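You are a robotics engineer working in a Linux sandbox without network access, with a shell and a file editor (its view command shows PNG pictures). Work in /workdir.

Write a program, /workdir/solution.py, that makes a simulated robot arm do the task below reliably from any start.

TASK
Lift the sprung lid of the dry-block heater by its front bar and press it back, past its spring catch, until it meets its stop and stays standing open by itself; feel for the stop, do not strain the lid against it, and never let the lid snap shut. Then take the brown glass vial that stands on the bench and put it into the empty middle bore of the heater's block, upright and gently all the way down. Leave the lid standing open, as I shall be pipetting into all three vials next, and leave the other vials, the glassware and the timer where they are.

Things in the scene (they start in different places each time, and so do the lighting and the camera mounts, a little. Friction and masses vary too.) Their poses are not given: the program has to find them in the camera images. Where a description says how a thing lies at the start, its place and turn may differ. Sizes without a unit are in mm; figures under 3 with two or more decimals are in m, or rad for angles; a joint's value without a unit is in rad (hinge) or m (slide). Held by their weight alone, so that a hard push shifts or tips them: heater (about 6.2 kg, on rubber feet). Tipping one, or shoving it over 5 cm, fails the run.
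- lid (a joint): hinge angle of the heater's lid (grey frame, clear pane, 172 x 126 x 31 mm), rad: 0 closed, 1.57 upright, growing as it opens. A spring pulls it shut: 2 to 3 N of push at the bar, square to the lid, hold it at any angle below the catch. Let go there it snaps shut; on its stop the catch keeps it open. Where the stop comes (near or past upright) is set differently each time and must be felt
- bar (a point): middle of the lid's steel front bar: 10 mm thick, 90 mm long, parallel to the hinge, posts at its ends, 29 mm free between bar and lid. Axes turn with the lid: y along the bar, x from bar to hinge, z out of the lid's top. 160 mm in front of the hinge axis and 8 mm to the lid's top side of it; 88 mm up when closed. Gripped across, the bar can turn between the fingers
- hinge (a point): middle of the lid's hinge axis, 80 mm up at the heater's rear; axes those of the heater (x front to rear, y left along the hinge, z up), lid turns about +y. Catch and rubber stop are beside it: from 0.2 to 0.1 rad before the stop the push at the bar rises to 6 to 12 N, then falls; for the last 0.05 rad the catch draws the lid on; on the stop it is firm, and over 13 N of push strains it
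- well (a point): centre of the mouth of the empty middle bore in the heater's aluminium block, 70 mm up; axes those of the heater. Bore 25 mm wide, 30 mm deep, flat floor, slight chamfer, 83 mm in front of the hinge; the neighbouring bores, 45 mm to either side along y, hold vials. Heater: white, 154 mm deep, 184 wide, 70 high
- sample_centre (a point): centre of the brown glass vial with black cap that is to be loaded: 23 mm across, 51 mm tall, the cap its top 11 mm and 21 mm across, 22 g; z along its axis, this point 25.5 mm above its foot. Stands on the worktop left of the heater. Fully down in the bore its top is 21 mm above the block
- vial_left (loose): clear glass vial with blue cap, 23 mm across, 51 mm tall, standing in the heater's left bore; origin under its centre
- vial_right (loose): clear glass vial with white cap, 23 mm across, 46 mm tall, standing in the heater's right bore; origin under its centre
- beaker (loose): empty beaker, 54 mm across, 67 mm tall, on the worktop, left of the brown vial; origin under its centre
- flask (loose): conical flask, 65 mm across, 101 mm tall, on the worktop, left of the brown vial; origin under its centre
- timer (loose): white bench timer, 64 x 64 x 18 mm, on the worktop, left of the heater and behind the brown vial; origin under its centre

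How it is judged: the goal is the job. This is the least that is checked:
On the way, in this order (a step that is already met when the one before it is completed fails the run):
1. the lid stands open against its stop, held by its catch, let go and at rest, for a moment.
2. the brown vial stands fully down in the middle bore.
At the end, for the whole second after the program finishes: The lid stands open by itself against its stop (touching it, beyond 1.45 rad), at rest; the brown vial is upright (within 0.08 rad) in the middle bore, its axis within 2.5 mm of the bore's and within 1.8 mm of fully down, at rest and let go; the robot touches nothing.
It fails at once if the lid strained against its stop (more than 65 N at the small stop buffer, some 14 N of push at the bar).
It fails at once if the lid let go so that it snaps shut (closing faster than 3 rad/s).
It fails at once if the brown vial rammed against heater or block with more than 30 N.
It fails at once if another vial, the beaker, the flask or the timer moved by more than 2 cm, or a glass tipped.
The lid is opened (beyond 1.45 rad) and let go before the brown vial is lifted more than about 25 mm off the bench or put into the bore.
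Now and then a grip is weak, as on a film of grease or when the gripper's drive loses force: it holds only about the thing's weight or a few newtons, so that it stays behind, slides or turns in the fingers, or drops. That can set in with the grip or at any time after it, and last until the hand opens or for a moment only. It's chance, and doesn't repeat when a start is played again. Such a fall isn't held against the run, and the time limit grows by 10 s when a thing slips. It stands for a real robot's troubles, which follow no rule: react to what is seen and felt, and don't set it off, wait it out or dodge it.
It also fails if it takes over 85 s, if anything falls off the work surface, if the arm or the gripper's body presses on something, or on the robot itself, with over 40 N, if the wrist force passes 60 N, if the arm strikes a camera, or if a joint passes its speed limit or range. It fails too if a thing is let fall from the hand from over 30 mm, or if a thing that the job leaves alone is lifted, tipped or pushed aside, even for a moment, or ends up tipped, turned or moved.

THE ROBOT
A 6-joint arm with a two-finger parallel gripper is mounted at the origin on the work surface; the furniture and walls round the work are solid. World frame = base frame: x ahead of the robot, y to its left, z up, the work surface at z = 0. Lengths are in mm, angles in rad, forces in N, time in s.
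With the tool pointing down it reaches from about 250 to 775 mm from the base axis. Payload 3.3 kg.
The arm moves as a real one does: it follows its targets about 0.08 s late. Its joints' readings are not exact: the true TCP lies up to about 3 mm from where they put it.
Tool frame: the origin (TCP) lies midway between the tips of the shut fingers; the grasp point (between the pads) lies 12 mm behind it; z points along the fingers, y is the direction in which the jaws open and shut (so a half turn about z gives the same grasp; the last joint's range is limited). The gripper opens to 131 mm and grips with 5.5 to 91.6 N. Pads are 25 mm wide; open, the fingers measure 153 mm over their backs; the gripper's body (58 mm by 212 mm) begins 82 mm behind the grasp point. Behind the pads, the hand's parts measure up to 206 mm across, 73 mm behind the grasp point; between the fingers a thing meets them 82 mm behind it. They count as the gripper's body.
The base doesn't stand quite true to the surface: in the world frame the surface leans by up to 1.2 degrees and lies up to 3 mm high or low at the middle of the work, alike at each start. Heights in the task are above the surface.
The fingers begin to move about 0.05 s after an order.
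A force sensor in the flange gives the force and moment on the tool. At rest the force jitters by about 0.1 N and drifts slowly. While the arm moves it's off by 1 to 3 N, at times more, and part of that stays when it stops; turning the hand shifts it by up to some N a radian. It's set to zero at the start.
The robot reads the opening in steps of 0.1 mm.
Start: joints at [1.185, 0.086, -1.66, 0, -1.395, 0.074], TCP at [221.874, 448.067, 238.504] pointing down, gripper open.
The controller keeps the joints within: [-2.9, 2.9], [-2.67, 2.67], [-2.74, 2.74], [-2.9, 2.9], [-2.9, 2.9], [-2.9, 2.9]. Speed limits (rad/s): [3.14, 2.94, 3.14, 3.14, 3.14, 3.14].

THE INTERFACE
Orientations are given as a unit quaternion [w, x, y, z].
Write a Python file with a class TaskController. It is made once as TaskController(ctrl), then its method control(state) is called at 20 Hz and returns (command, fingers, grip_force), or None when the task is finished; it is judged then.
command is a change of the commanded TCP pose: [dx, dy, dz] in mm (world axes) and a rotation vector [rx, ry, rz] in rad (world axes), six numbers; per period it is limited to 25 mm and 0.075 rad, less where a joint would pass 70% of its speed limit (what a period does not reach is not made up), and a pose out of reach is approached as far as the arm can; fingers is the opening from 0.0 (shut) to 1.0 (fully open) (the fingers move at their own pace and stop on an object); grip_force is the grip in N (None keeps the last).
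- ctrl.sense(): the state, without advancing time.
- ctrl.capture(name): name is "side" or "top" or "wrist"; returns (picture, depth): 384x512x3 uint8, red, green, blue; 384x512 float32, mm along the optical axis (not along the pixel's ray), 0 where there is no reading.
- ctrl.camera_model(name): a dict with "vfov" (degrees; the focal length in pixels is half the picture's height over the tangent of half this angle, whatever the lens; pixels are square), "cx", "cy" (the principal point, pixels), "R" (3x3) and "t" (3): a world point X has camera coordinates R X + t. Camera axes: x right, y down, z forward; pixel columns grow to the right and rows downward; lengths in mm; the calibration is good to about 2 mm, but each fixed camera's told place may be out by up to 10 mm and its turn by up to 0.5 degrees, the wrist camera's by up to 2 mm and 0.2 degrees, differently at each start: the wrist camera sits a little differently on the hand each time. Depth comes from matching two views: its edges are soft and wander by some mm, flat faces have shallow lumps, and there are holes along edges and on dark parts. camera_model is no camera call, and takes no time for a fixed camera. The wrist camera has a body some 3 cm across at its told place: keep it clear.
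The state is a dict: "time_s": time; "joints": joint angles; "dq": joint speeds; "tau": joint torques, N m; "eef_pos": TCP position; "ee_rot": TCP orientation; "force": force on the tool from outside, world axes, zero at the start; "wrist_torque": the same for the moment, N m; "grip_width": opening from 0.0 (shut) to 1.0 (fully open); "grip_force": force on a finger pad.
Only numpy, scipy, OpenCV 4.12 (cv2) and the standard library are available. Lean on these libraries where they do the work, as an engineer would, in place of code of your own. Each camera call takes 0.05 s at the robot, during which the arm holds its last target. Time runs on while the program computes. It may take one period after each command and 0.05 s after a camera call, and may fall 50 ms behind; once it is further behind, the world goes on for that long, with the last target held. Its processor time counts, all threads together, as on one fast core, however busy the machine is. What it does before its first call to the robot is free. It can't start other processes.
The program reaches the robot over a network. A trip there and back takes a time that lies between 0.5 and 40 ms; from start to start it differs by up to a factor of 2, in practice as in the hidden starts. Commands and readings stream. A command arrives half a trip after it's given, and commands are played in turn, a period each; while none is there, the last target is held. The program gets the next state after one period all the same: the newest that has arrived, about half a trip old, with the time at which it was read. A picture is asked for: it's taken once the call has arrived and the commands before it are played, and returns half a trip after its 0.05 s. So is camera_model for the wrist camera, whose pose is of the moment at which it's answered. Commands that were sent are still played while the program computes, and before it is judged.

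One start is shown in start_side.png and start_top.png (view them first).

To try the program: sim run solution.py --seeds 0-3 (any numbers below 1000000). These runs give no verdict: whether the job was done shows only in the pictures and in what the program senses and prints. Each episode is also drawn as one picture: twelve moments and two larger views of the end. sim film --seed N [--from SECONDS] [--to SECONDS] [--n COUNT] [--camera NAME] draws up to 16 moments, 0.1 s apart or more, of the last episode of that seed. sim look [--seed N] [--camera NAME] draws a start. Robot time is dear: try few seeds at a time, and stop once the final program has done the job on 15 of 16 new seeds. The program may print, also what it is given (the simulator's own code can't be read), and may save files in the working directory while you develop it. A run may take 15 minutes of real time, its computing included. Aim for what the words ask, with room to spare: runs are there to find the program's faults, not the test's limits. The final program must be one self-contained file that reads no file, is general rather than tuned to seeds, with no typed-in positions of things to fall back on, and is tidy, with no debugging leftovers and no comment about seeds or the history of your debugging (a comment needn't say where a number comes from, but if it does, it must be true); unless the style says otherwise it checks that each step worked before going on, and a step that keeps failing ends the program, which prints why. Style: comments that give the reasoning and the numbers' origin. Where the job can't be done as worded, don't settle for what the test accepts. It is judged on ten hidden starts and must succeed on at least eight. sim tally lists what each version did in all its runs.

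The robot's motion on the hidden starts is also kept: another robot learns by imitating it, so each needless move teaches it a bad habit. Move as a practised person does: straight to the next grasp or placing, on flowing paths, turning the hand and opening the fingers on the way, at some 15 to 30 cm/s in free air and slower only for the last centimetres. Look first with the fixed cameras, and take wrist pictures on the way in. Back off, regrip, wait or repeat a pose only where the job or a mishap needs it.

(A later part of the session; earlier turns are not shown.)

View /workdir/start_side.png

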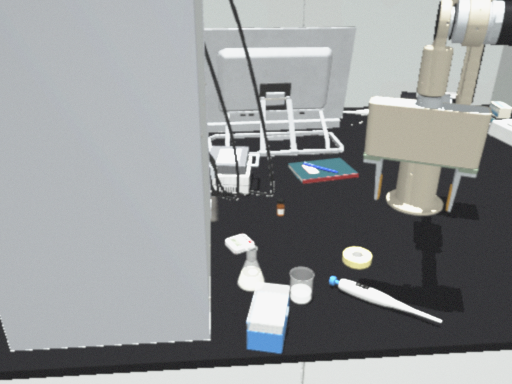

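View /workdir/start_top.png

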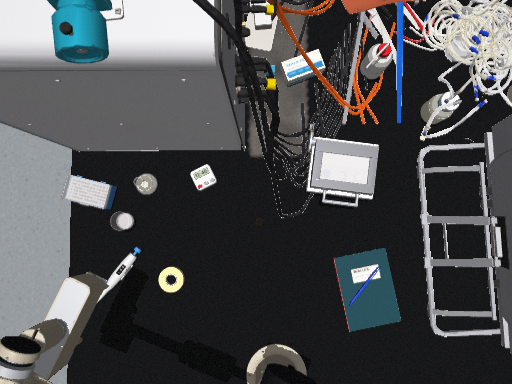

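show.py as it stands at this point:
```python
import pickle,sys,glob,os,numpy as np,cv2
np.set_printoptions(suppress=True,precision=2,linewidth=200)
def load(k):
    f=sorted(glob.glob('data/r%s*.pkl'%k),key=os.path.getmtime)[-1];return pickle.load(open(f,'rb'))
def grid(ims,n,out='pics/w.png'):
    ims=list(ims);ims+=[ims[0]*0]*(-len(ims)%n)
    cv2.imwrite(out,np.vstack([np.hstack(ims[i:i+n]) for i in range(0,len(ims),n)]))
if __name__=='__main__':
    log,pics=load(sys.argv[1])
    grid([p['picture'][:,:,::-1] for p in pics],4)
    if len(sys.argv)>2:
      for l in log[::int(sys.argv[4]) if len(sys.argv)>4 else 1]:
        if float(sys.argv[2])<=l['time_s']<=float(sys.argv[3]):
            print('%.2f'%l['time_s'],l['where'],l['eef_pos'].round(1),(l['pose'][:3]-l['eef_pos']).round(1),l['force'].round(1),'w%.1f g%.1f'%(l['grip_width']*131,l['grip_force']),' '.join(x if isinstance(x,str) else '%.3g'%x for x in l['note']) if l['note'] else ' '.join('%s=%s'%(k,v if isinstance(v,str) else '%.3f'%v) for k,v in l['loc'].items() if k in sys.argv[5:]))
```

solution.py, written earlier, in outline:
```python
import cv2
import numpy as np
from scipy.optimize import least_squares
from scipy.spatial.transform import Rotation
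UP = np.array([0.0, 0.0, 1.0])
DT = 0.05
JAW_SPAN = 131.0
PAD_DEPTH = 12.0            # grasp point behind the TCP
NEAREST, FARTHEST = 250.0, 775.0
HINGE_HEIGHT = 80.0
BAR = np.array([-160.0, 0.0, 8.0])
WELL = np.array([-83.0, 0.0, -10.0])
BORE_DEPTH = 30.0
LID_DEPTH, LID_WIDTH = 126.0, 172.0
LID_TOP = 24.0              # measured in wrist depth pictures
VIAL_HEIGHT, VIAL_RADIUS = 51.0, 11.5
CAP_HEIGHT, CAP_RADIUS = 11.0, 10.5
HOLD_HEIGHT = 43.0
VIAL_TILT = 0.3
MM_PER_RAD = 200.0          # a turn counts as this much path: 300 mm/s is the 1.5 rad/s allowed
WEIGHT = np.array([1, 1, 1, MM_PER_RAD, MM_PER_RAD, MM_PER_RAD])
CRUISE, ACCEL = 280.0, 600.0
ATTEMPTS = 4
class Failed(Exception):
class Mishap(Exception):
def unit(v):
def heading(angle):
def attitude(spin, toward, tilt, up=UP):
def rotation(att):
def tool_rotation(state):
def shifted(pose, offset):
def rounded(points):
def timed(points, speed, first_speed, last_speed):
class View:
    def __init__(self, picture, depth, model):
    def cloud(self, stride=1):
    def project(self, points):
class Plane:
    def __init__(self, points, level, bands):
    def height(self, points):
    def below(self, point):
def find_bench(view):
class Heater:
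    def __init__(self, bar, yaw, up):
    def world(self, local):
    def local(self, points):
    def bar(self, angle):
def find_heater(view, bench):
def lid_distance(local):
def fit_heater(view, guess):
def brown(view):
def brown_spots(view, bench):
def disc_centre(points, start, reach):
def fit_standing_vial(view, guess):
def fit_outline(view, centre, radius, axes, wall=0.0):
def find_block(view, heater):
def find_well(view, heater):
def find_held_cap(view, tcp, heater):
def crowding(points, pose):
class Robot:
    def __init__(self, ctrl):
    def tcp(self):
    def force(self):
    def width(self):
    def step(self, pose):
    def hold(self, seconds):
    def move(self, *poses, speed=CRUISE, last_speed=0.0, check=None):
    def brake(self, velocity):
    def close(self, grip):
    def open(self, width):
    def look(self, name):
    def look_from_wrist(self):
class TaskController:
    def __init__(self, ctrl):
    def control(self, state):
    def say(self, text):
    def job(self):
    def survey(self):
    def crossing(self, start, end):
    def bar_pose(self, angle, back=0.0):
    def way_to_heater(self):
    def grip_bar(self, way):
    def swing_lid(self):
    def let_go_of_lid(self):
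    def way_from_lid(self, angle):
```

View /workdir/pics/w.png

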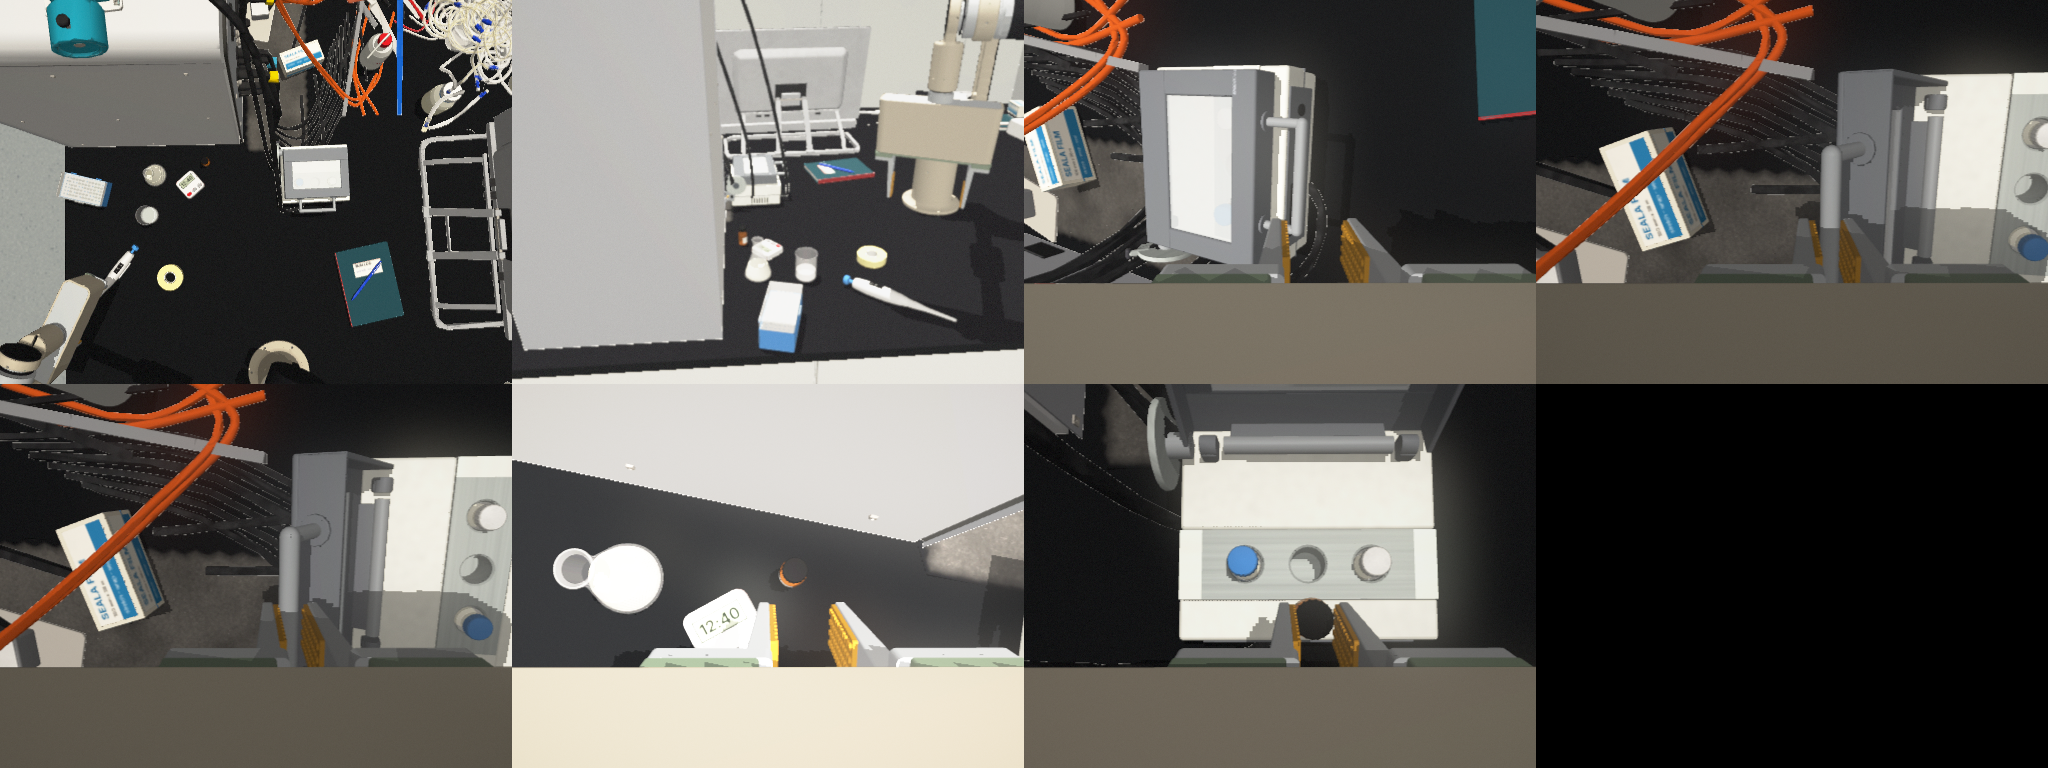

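```bash
cd /workdir; cat > t5.py <<'E'
from solution import *
from show import *
np.set_printoptions(suppress=True,precision=3,linewidth=200)
log,pics=load('68457')
for i in (3,4):
    p=pics[i];v=View(p['picture'],p['depth'],p['model']);h=Heater(*p['heater'])
    L=h.local(v.cloud());bar=L[(abs(L[:,1]+28)<10)&(L[:,2]>135)&(L[:,2]<170)&(np.hypot(L[:,0],L[:,2])>150)]
    c=np.median(bar,0)
    try: w,up=find_well(v,h);print(h.local(w)-WELL,h.axes@up)
    except Exception as e: print(e)
    print('bar top',c,'tcp',h.local(p['tcp']),h.axes@find_bench(v).up)
for l in log:
    if 9.5<l['time_s']<16.2 and round(l['time_s']*20)%5==0 or 23.5<l['time_s'] and round(l['time_s']*20)%3==0:
        print('%.2f'%l['time_s'],(tool_rotation(l)*rotation(l['pose'][3:]).inv()).as_rotvec()*1000,l['joints'],l['tau'],l['grip_force'].__round__(1))
# fingers in the camera
out=[]
for key in('76148','67507','68457'):
  log,pics=load(key)
  for p in pics:
    if p['name']!='wrist':continue
    v=View(p['picture'],p['depth'],p['model']);l=min(log,key=lambda l:abs(l['time_s']-p['t']))
    if abs(p['width']-28)>1 : continue
    if p['tcp'] is None: continue
    lens=v.R@tool_rotation(l).as_matrix()
    T=tool_rotation(l).inv().apply(v.cloud()-p['tcp']);k=(abs(T[:,0])<20)&(T[:,2]>-45)&(T[:,2]<5)&(abs(T[:,1])<40);T=T[k]
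    far=T[(T[:,1]>8)&(abs(T[:,0])<8)&(T[:,2]>-25)&(T[:,2]<-4)&(T[:,1]<20)]
    print(key,p['width'],np.median(far[:,1])-p['width']/2,len(far),tool_rotation(l).inv().apply(v.eye-p['tcp']))
    im=np.zeros((400,640,3),'u1')
    for a in T: cv2.circle(im,(int(320+a[1]*8),int(200-a[0]*8)),1,(255,int((a[2]+45)*5),0))
    for y in(-14,14): cv2.line(im,(320+y*8,100),(320+y*8,300),(0,0,255))
    out+= [im,cv2.resize(p['picture'][205:285,230:358,::-1],None,fx=5,fy=5,interpolation=cv2.INTER_CUBIC)]
grid(out,2,'pics/z.png')
E
python3 t5.py
```

View /workdir/pics/z.png

```text
[2.385 0.74  1.427] [0.    0.004 1.   ]
bar top [ 76.694 -28.372 146.097] tcp [ 77.814   0.065 132.888] [ 0.    -0.001  1.   ]
[1.808 0.368 1.471] [0.    0.004 1.   ]
bar top [ 66.35  -28.741 150.996] tcp [ 64.876   1.026 139.1  ] [ 0.    -0.002  1.   ]
9.73 [ 0.    -0.014  0.025] [-0.111  0.345 -1.377  0.02  -1.267  1.444] [  7.329 -17.849  26.591  -2.253  -0.889   0.352] 0.8
9.98 [-0.137  0.881  0.014] [-0.11   0.364 -1.356  0.019 -1.27   1.446] [  7.626 -17.144  26.536  -2.06   -0.085   0.349] 2.0
10.23 [-0.319  2.113 -0.018] [-0.109  0.382 -1.336  0.019 -1.273  1.447] [  7.873 -15.886  26.462  -1.873   0.836   0.352] 3.4
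10.48 [-0.072  2.206  0.108] [-0.107  0.401 -1.317  0.019 -1.273  1.449] [  7.141 -28.012  23.863  -1.911   1.149   0.35 ] 0.0
10.73 [-0.01   2.074  0.191] [-0.107  0.406 -1.312  0.019 -1.273  1.449] [  7.138 -21.115  26.304  -1.776   2.174   0.358] 0.7
10.98 [-0.143  0.814  0.105] [-0.107  0.41  -1.308  0.019 -1.273  1.449] [  7.175 -21.656  26.231  -1.664   2.344   0.35 ] 0.2
11.23 [-0.116  0.409 -0.039] [-0.107  0.414 -1.303  0.019 -1.272  1.45 ] [  7.406 -21.572  26.245  -1.579   2.476   0.339] 0.0
11.48 [-0.111  0.118  0.012] [-0.106  0.418 -1.299  0.019 -1.272  1.45 ] [  7.383 -21.755  26.251  -1.519   2.472   0.355] 0.0
11.73 [-0.086  0.058 -0.002] [-0.106  0.422 -1.295  0.019 -1.272  1.45 ] [  7.565 -21.427  26.331  -1.486   2.5     0.345] 0.5
11.98 [-0.033 -0.006 -0.023] [-0.106  0.427 -1.291  0.019 -1.272  1.451] [  7.589 -21.592  26.312  -1.455   2.505   0.353] 0.5
12.23 [-0.003 -0.023  0.014] [-0.105  0.431 -1.286  0.019 -1.272  1.451] [  7.605 -21.843  26.314  -1.458   2.496   0.347] 0.4
12.48 [ 0.031 -0.005 -0.008] [-0.105  0.435 -1.282  0.019 -1.272  1.451] [  7.682 -21.826  26.324  -1.491   2.474   0.366] 0.6
12.73 [ 0.092 -0.047 -0.046] [-0.105  0.439 -1.278  0.019 -1.272  1.451] [  7.826 -21.464  26.396  -1.543   2.476   0.35 ] 1.1
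12.98 [ 0.089 -0.027 -0.065] [-0.105  0.443 -1.274  0.019 -1.272  1.452] [  8.071 -20.939  26.378  -1.608   2.518   0.348] 1.7
13.23 [ 0.102 -0.023 -0.093] [-0.104  0.447 -1.27   0.019 -1.272  1.452] [  8.379 -20.297  26.271  -1.68    2.63    0.357] 2.3
13.48 [ 0.131 -0.024 -0.168] [-0.104  0.451 -1.266  0.019 -1.272  1.452] [  8.544 -19.82   26.371  -1.696   2.669   0.356] 3.0
13.73 [ 0.105  0.023 -0.232] [-0.104  0.455 -1.262  0.019 -1.272  1.453] [  8.576 -19.353  26.468  -1.602   2.721   0.363] 3.6
13.98 [-0.053  0.067 -0.186] [-0.104  0.458 -1.259  0.018 -1.272  1.453] [  8.491 -20.506  25.872  -1.588   2.756   0.347] 4.0
14.27 [-0.06   0.07  -0.144] [-0.104  0.458 -1.259  0.018 -1.272  1.453] [  8.487 -20.33   25.976  -1.586   2.763   0.347] 4.0
14.52 [-0.063  0.075 -0.14 ] [-0.104  0.458 -1.259  0.018 -1.272  1.453] [  7.46  -45.734  14.026  -1.538   2.691   0.222] 4.0
14.77 [-0.251  0.077 -0.133] [-0.104  0.454 -1.263  0.018 -1.272  1.453] [  6.53  -46.071  13.247  -1.362   2.627   0.067] 3.0
15.02 [-0.475  0.204 -0.094] [-0.104  0.448 -1.269  0.018 -1.272  1.453] [  5.585 -47.078  13.256  -1.247   2.589  -0.1  ] 2.1
15.27 [-0.442  0.957  0.588] [-0.104  0.44  -1.278  0.018 -1.272  1.452] [  2.55  -48.784  13.707  -0.926   2.614  -0.336] 0.6
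15.52 [-0.65  -0.106  1.536] [-0.104  0.43  -1.287  0.018 -1.272  1.451] [ -2.033 -48.091  13.134  -0.497   2.617  -0.349] 0.0
15.77 [-0.838 -0.852  2.105] [-0.104  0.424 -1.293  0.018 -1.271  1.451] [ -7.053 -48.805  12.87   -0.044   1.983  -0.352] 0.6
16.02 [ 0.06  -1.091  1.256] [-0.105  0.421 -1.296  0.019 -1.271  1.45 ] [ -8.486 -46.522  13.508  -0.343   1.503  -0.337] 1.2
23.54 [-0.45   2.641 -3.945] [-0.188 -0.129 -2.107  0.075 -0.869 -0.234] [  7.982 -15.232  23.206  -0.197   2.89    0.348] 25.0
23.69 [ 0.162  0.688 -2.386] [-0.182 -0.107 -2.092  0.075 -0.86  -0.23 ] [ 6.86  -6.769 24.341 -0.581  2.927  0.351] 25.0
23.84 [ 0.519 -0.241 -1.07 ] [-0.178 -0.096 -2.084  0.075 -0.856 -0.228] [ 7.017 -3.912 25.44  -1.01   2.984  0.348] 25.0
23.98 [ 0.744 -0.542 -0.494] [-0.176 -0.089 -2.078  0.075 -0.855 -0.227] [ 6.894 -8.036 23.5   -1.395  2.908  0.353] 25.0
24.02 [ 0.881 -0.364 -0.473] [-0.176 -0.088 -2.078  0.075 -0.855 -0.227] [ 7.505 -0.136 26.576 -1.569  3.056  0.347] 25.0
24.27 [ 0.531 -1.479 -0.344] [-0.173 -0.06  -2.054  0.074 -0.85  -0.224] [ 7.348  8.303 28.251 -2.015  3.179  0.354] 25.0
24.32 [ 0.269 -1.429 -0.187] [-0.172 -0.047 -2.043  0.073 -0.847 -0.223] [ 7.29   1.07  25.645 -2.018  3.082  0.356] 25.0
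24.57 [0.097 0.869 0.046] [-0.169  0.012 -2.008  0.073 -0.825 -0.22 ] [  7.017 -20.457  20.188  -1.768   2.841   0.269] 25.0
24.62 [-0.001  1.134 -0.14 ] [-0.168  0.017 -2.008  0.073 -0.82  -0.22 ] [  7.133 -19.396  15.983  -1.581   3.094   0.128] 25.0
24.88 [-1.489 -3.126 -0.069] [-0.168  0.02  -2.014  0.073 -0.807 -0.221] [ 6.844 -7.407 11.969 -0.577  3.047 -0.344] 25.0
24.93 [-1.482 -2.312  0.166] [-0.168  0.02  -2.016  0.073 -0.805 -0.222] [ 6.846 -6.533 12.444 -0.37   3.076 -0.339] 25.0
25.18 [-1.711 -0.604  0.617] [-0.168  0.023 -2.022  0.073 -0.798 -0.223] [ 7.197 -6.414 12.09   0.849  3.043 -0.349] 25.0
25.23 [-1.467 -0.39   0.508] [-0.168  0.024 -2.023  0.073 -0.797 -0.223] [ 7.35  -6.746 11.976  0.717  3.046 -0.353] 25.0
25.48 [-0.729 -1.997 -0.133] [-0.168  0.029 -2.024  0.075 -0.789 -0.223] [ 7.933 -5.109  9.057  0.624  2.329 -0.357] 25.1
25.52 [-0.758 -2.698 -0.077] [-0.168  0.03  -2.024  0.075 -0.787 -0.224] [ 6.921 -5.944  8.489  0.641  2.087 -0.331] 25.1
25.77 [-0.811 -2.808  0.251] [-0.168  0.03  -2.024  0.075 -0.787 -0.224] [ 7.087 -5.276  8.433  0.672  2.193 -0.338] 25.1
25.82 [-0.817 -2.808  0.266] [-0.168  0.03  -2.024  0.075 -0.787 -0.224] [ 7.077 -5.276  8.438  0.676  2.189 -0.338] 25.1
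26.07 [-0.813 -2.813  0.261] [-0.168  0.03  -2.024  0.075 -0.787 -0.224] [  7.149 -25.627  15.711   0.363  -2.004  -0.048] 25.1
26.12 [-0.639 -2.078  0.313] [-0.168  0.03  -2.024  0.075 -0.788 -0.224] [  7.151 -27.624  16.653   0.307  -2.011   0.012] 25.1
26.38 [0.578 3.66  0.692] [-0.168  0.029 -2.024  0.075 -0.794 -0.224] [  6.896 -33.973  20.286   0.116  -1.092   0.337] 25.0
26.43 [0.634 3.692 0.621] [-0.168  0.029 -2.024  0.075 -0.795 -0.224] [  6.807 -32.946  21.358   0.067  -1.045   0.346] 25.0
76148 27.933617929562434 0.2812428468040711 283 [  65.715  -19.237 -184.304]
67507 27.933617929562434 0.2715554326727929 224 [  65.434  -19.677 -184.351]
67507 28.059445037353257 0.03244204970238229 227 [  65.202  -19.916 -184.408]
68457 27.933617929562434 -1.8349133756161375 209 [  65.19   -19.409 -184.475]
68457 28.059445037353257 -1.781409044403654 219 [  65.148  -20.089 -184.417]
```

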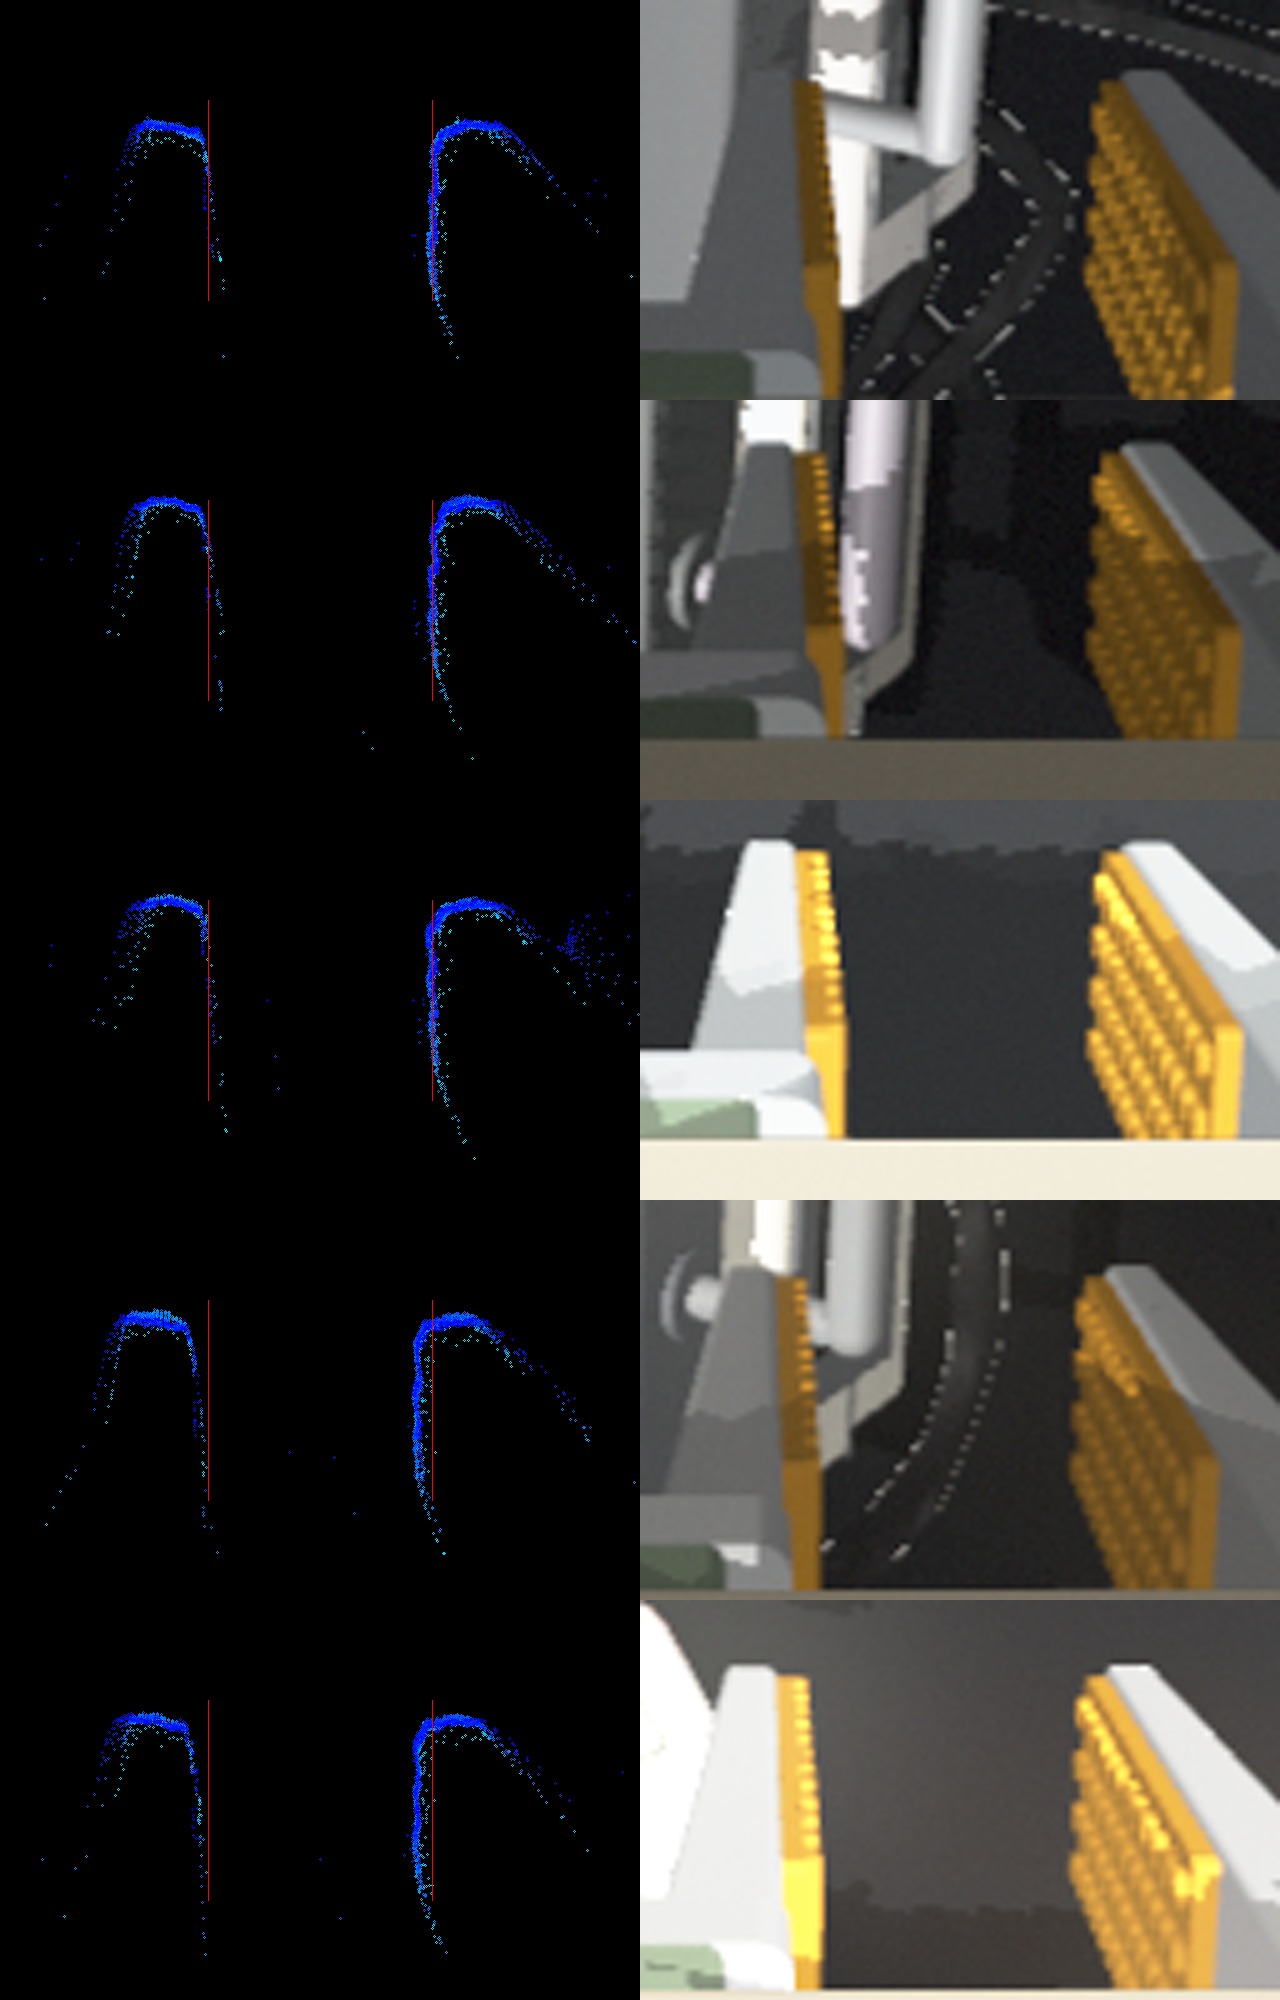

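```bash
cd /workdir; cat > t6.py <<'E'
from solution import *
from show import *
np.set_printoptions(suppress=True,precision=2,linewidth=200)
out=[]
for k,seed in enumerate((3,1,0,2,5,4)):
    d=pickle.load(open(f'data/p{k}.pkl','rb'));v=View(*d['wrist'],d['wrist_m']);R=tool_rotation(d['st']).inv();tcp=d['st']['eef_pos']
    T=R.apply(v.cloud()-tcp);T=T[(abs(T[:,0])<25)&(T[:,2]>-45)&(T[:,2]<8)&(abs(abs(T[:,1])-70)<15)]
    f=T[(abs(T[:,0])<7)&(T[:,2]>-30)&(T[:,2]<-6)&(abs(T[:,1])<71)];l,r=np.median(f[f[:,1]<0,1]),np.median(f[f[:,1]>0,1]);y=(l+r)/2
    s=T[(abs(abs(T[:,1]-y)-70)<2.5)&(T[:,2]>-35)&(T[:,2]<-8)&(T[:,0]>5)];x=np.median(s[:,0])
    hsv=cv2.cvtColor(v.picture,cv2.COLOR_RGB2HSV);M=cv2.inRange(hsv,(12,130,40),(32,255,255))>0
    rr,cc=np.nonzero(M);rays=R.apply(np.c_[cc-v.centre[0],rr-v.centre[1],np.full(len(rr),v.focal)]@v.R);eye=R.apply(v.eye-tcp)
    Q=eye+rays*((x-eye[0])/rays[:,0])[:,None];Q=Q[(abs(abs(Q[:,1]-y)-68)<3)&(Q[:,2]<10)&(Q[:,2]>-40)]
    print(d['top_m']['t'][0].round(1),'y',y.round(2),(r-l).round(2),'x',x.round(2),np.median(s[s[:,1]<0,0]).round(2),np.median(s[s[:,1]>0,0]).round(2),'z',Q[Q[:,1]<0,2].max().round(2),Q[Q[:,1]>0,2].max().round(2),np.percentile(T[T[:,0]>5,2],99).round(2),eye,len(f),len(s))
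    out.append(cv2.resize(v.picture[190:290,110:490,::-1],None,fx=2.5,fy=2.5))
grid(out,2,'pics/z2.png')
out=[]
for key,i in(('76148',7),('68457',6)):
    log,pics=load(key);p=pics[i];v=View(p['picture'],p['depth'],p['model']);h=Heater(*p['heater'])
    w,up=find_well(v,h);c=find_held_cap(v,p['tcp'],h)
    im=cv2.resize(v.picture[150:270,240:340,::-1],None,fx=9,fy=9,interpolation=cv2.INTER_CUBIC);im=(255*(im/255)**.7).astype('u1')
    a=np.linspace(0,6.283,40);ring=np.c_[np.cos(a),np.sin(a)]@h.axes[:2]
    for P,col in((w+12.5*ring,(0,0,255)),(c+10.5*ring,(0,255,0)),(c-11*up+11.5*ring,(255,0,0)),(c-51*up+11.5*ring,(255,0,255))):
        for q in v.project(P): cv2.circle(im,(int((q[0]-240+.5)*9),int((q[1]-150+.5)*9)),2,col,-1)
    out.append(im)
grid(out,2,'pics/z.png')
E
python3 t6.py
```

View /workdir/pics/z.png

View /workdir/pics/z2.png

```text
61.5 y -0.31 131.01 x 10.97 10.97 10.99 z -6.96 -7.1 -0.73 [  65.63  -20.31 -184.22] 1015 400
68.5 y -1.62 131.06 x 9.9 9.81 10.12 z -5.14 -5.27 1.44 [  65.64  -20.32 -184.22] 1063 415
71.8 y 0.11 131.82 x 9.52 9.55 9.5 z -5.63 -4.1 2.0 [  65.63  -20.32 -184.2 ] 1077 426
76.1 y -0.05 131.1 x 9.04 9.13 8.93 z -4.07 -4.21 -0.37 [  65.64  -20.3  -184.22] 1165 412
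67.5 y 0.29 131.29 x 11.99 12.21 11.85 z -3.42 -5.33 2.37 [  65.64  -20.31 -184.21] 1115 472
69.9 y -0.39 131.23 x 11.08 10.98 11.18 z -3.89 -4.04 2.02 [  65.63  -20.31 -184.22] 1102 426
```

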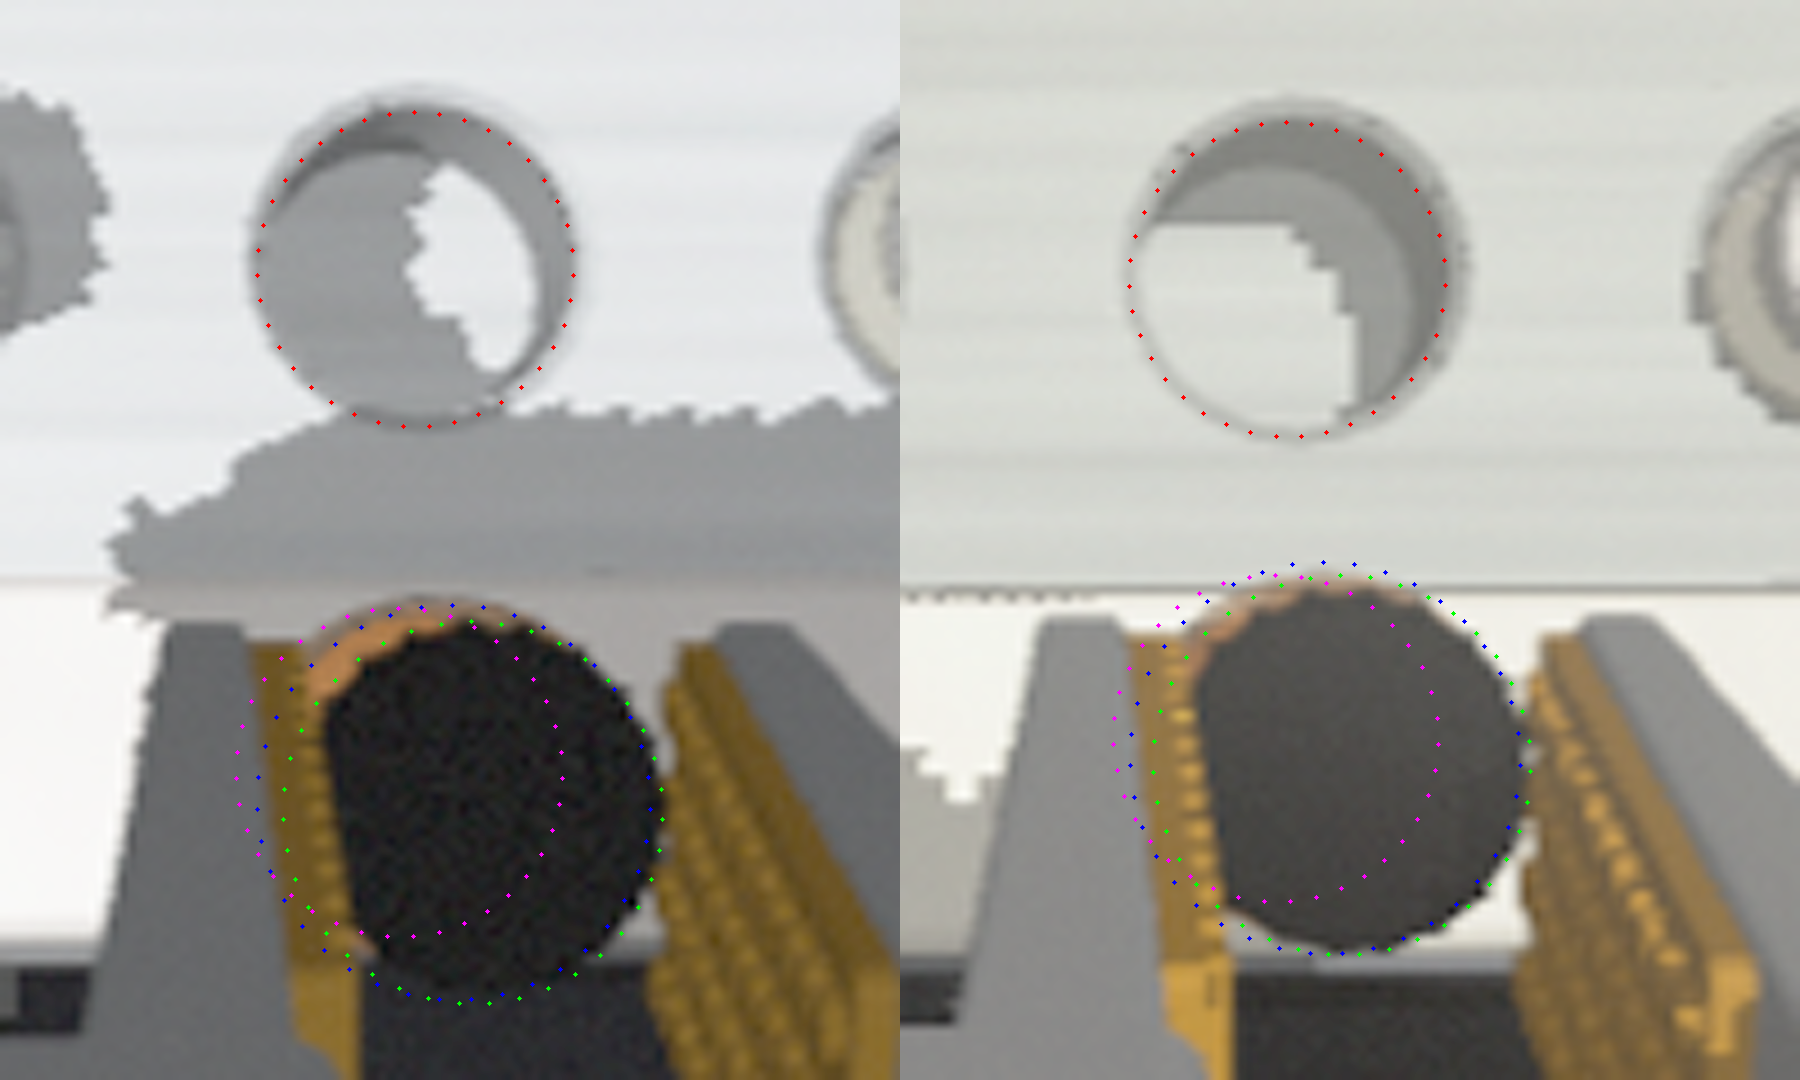

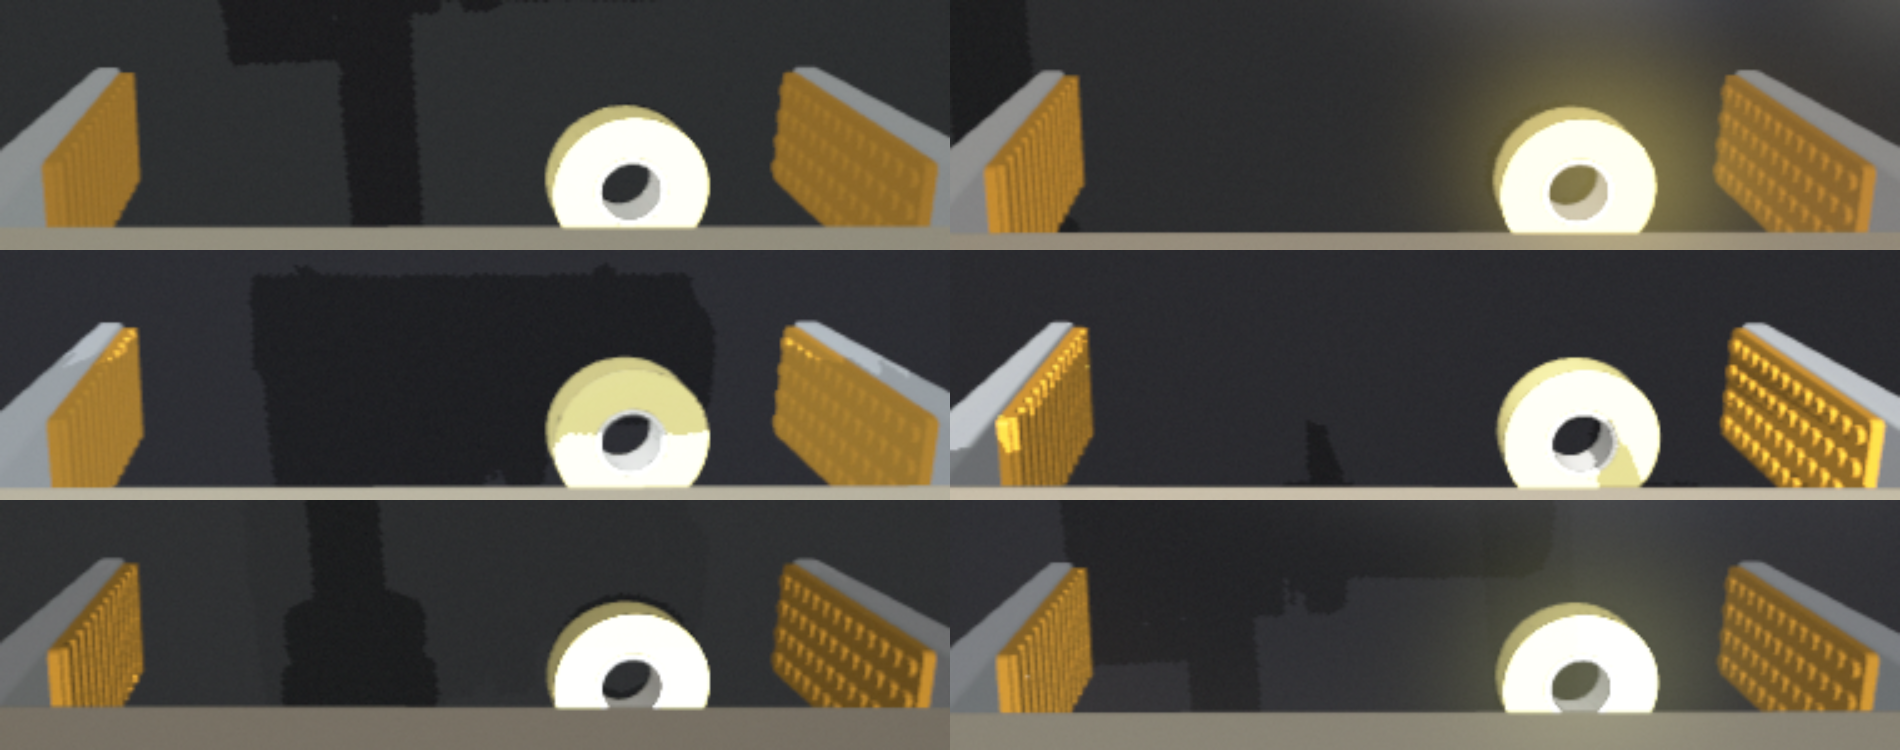

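```bash
cd /workdir; cat > t7.py <<'E'
from solution import *
from show import *
log,pics=load('68457')
for ta in((25.0,25.36),(26.22,26.5)):
    a=[l for l in log if ta[0]<l['time_s']<ta[1]];b=[l for l in log if 25.6<l['time_s']<25.95]
    F=np.mean([l['force'] for l in b],0)-np.mean([l['force'] for l in a],0);M=np.mean([l['wrist_torque'] for l in b],0)-np.mean([l['wrist_torque'] for l in a],0)
    R=tool_rotation(b[0]);print(F,M*1000)
    for L in(200,220,240,260):
        r=L*R.apply(UP)-44*UP;Mf=M*1000-np.cross(r,F);print(L,np.array([-Mf[1],Mf[0],Mf[2]])/F[2])
# lever from the lid push
a=[l for l in log if 11.1<l['time_s']<11.5];b=[l for l in log if 13.95<l['time_s']<14.4]
F=np.mean([l['force'] for l in b],0)-np.mean([l['force'] for l in a],0);M=np.mean([l['wrist_torque'] for l in b],0)-np.mean([l['wrist_torque'] for l in a],0)
R=tool_rotation(b[0]).inv();print(R.apply(F),R.apply(M)*1000)
def outer(view,centre,axes):
    angles=np.linspace(0,2*np.pi,64,endpoint=False);o=np.c_[np.cos(angles),np.sin(angles)]@axes[:2]
    steps=np.linspace(-2.5,2.5,21);sh=np.stack(np.meshgrid(steps,steps),-1).reshape(-1,2)@axes[:2]
    g=np.log(cv2.cvtColor(view.picture,cv2.COLOR_RGB2GRAY).astype('f4')+10)
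    a,b,c=(cv2.remap(g,view.project(sh[:,None]+centre+r*o).astype('f4'),None,cv2.INTER_LINEAR) for r in(13.2,14.3,15.4))
    s=(np.minimum(abs(a-b),.08)-np.minimum(abs(b-c),.08)).mean(1);print(s.max())
    return centre+sh[s>.9*s.max()].mean(0)
for key,i in(('76148',7),('76148',8),('68457',6)):
    log,pics=load(key);p=pics[i];v=View(p['picture'],p['depth'],p['model']);h=Heater(*p['heater'])
    w,up=find_well(v,h);print(h.axes@(outer(v,w,h.axes)-w))
E
python3 t7.py
```

```text
[0.51 0.1  5.21] [   4.95 -518.61   12.6 ]
200 [16.42 -4.28  1.27]
220 [ 8.54 -4.72  1.15]
240 [ 0.66 -5.15  1.04]
260 [-7.22 -5.59  0.92]
[0.06 0.15 5.67] [   6.8  -411.88    8.73]
200 [ 9.83 -5.42 -0.02]
220 [ 3.59 -5.97 -0.17]
240 [-2.64 -6.52 -0.33]
260 [-8.88 -7.06 -0.48]
[-0.15  8.13 -7.94] [-1775.73    36.8     12.34]
0.0471088
[ 0.86  0.14 -0.  ]
0.046649694
[ 0.82 -0.04 -0.  ]
0.048554264
[ 0.8  -0.65  0.  ]
```

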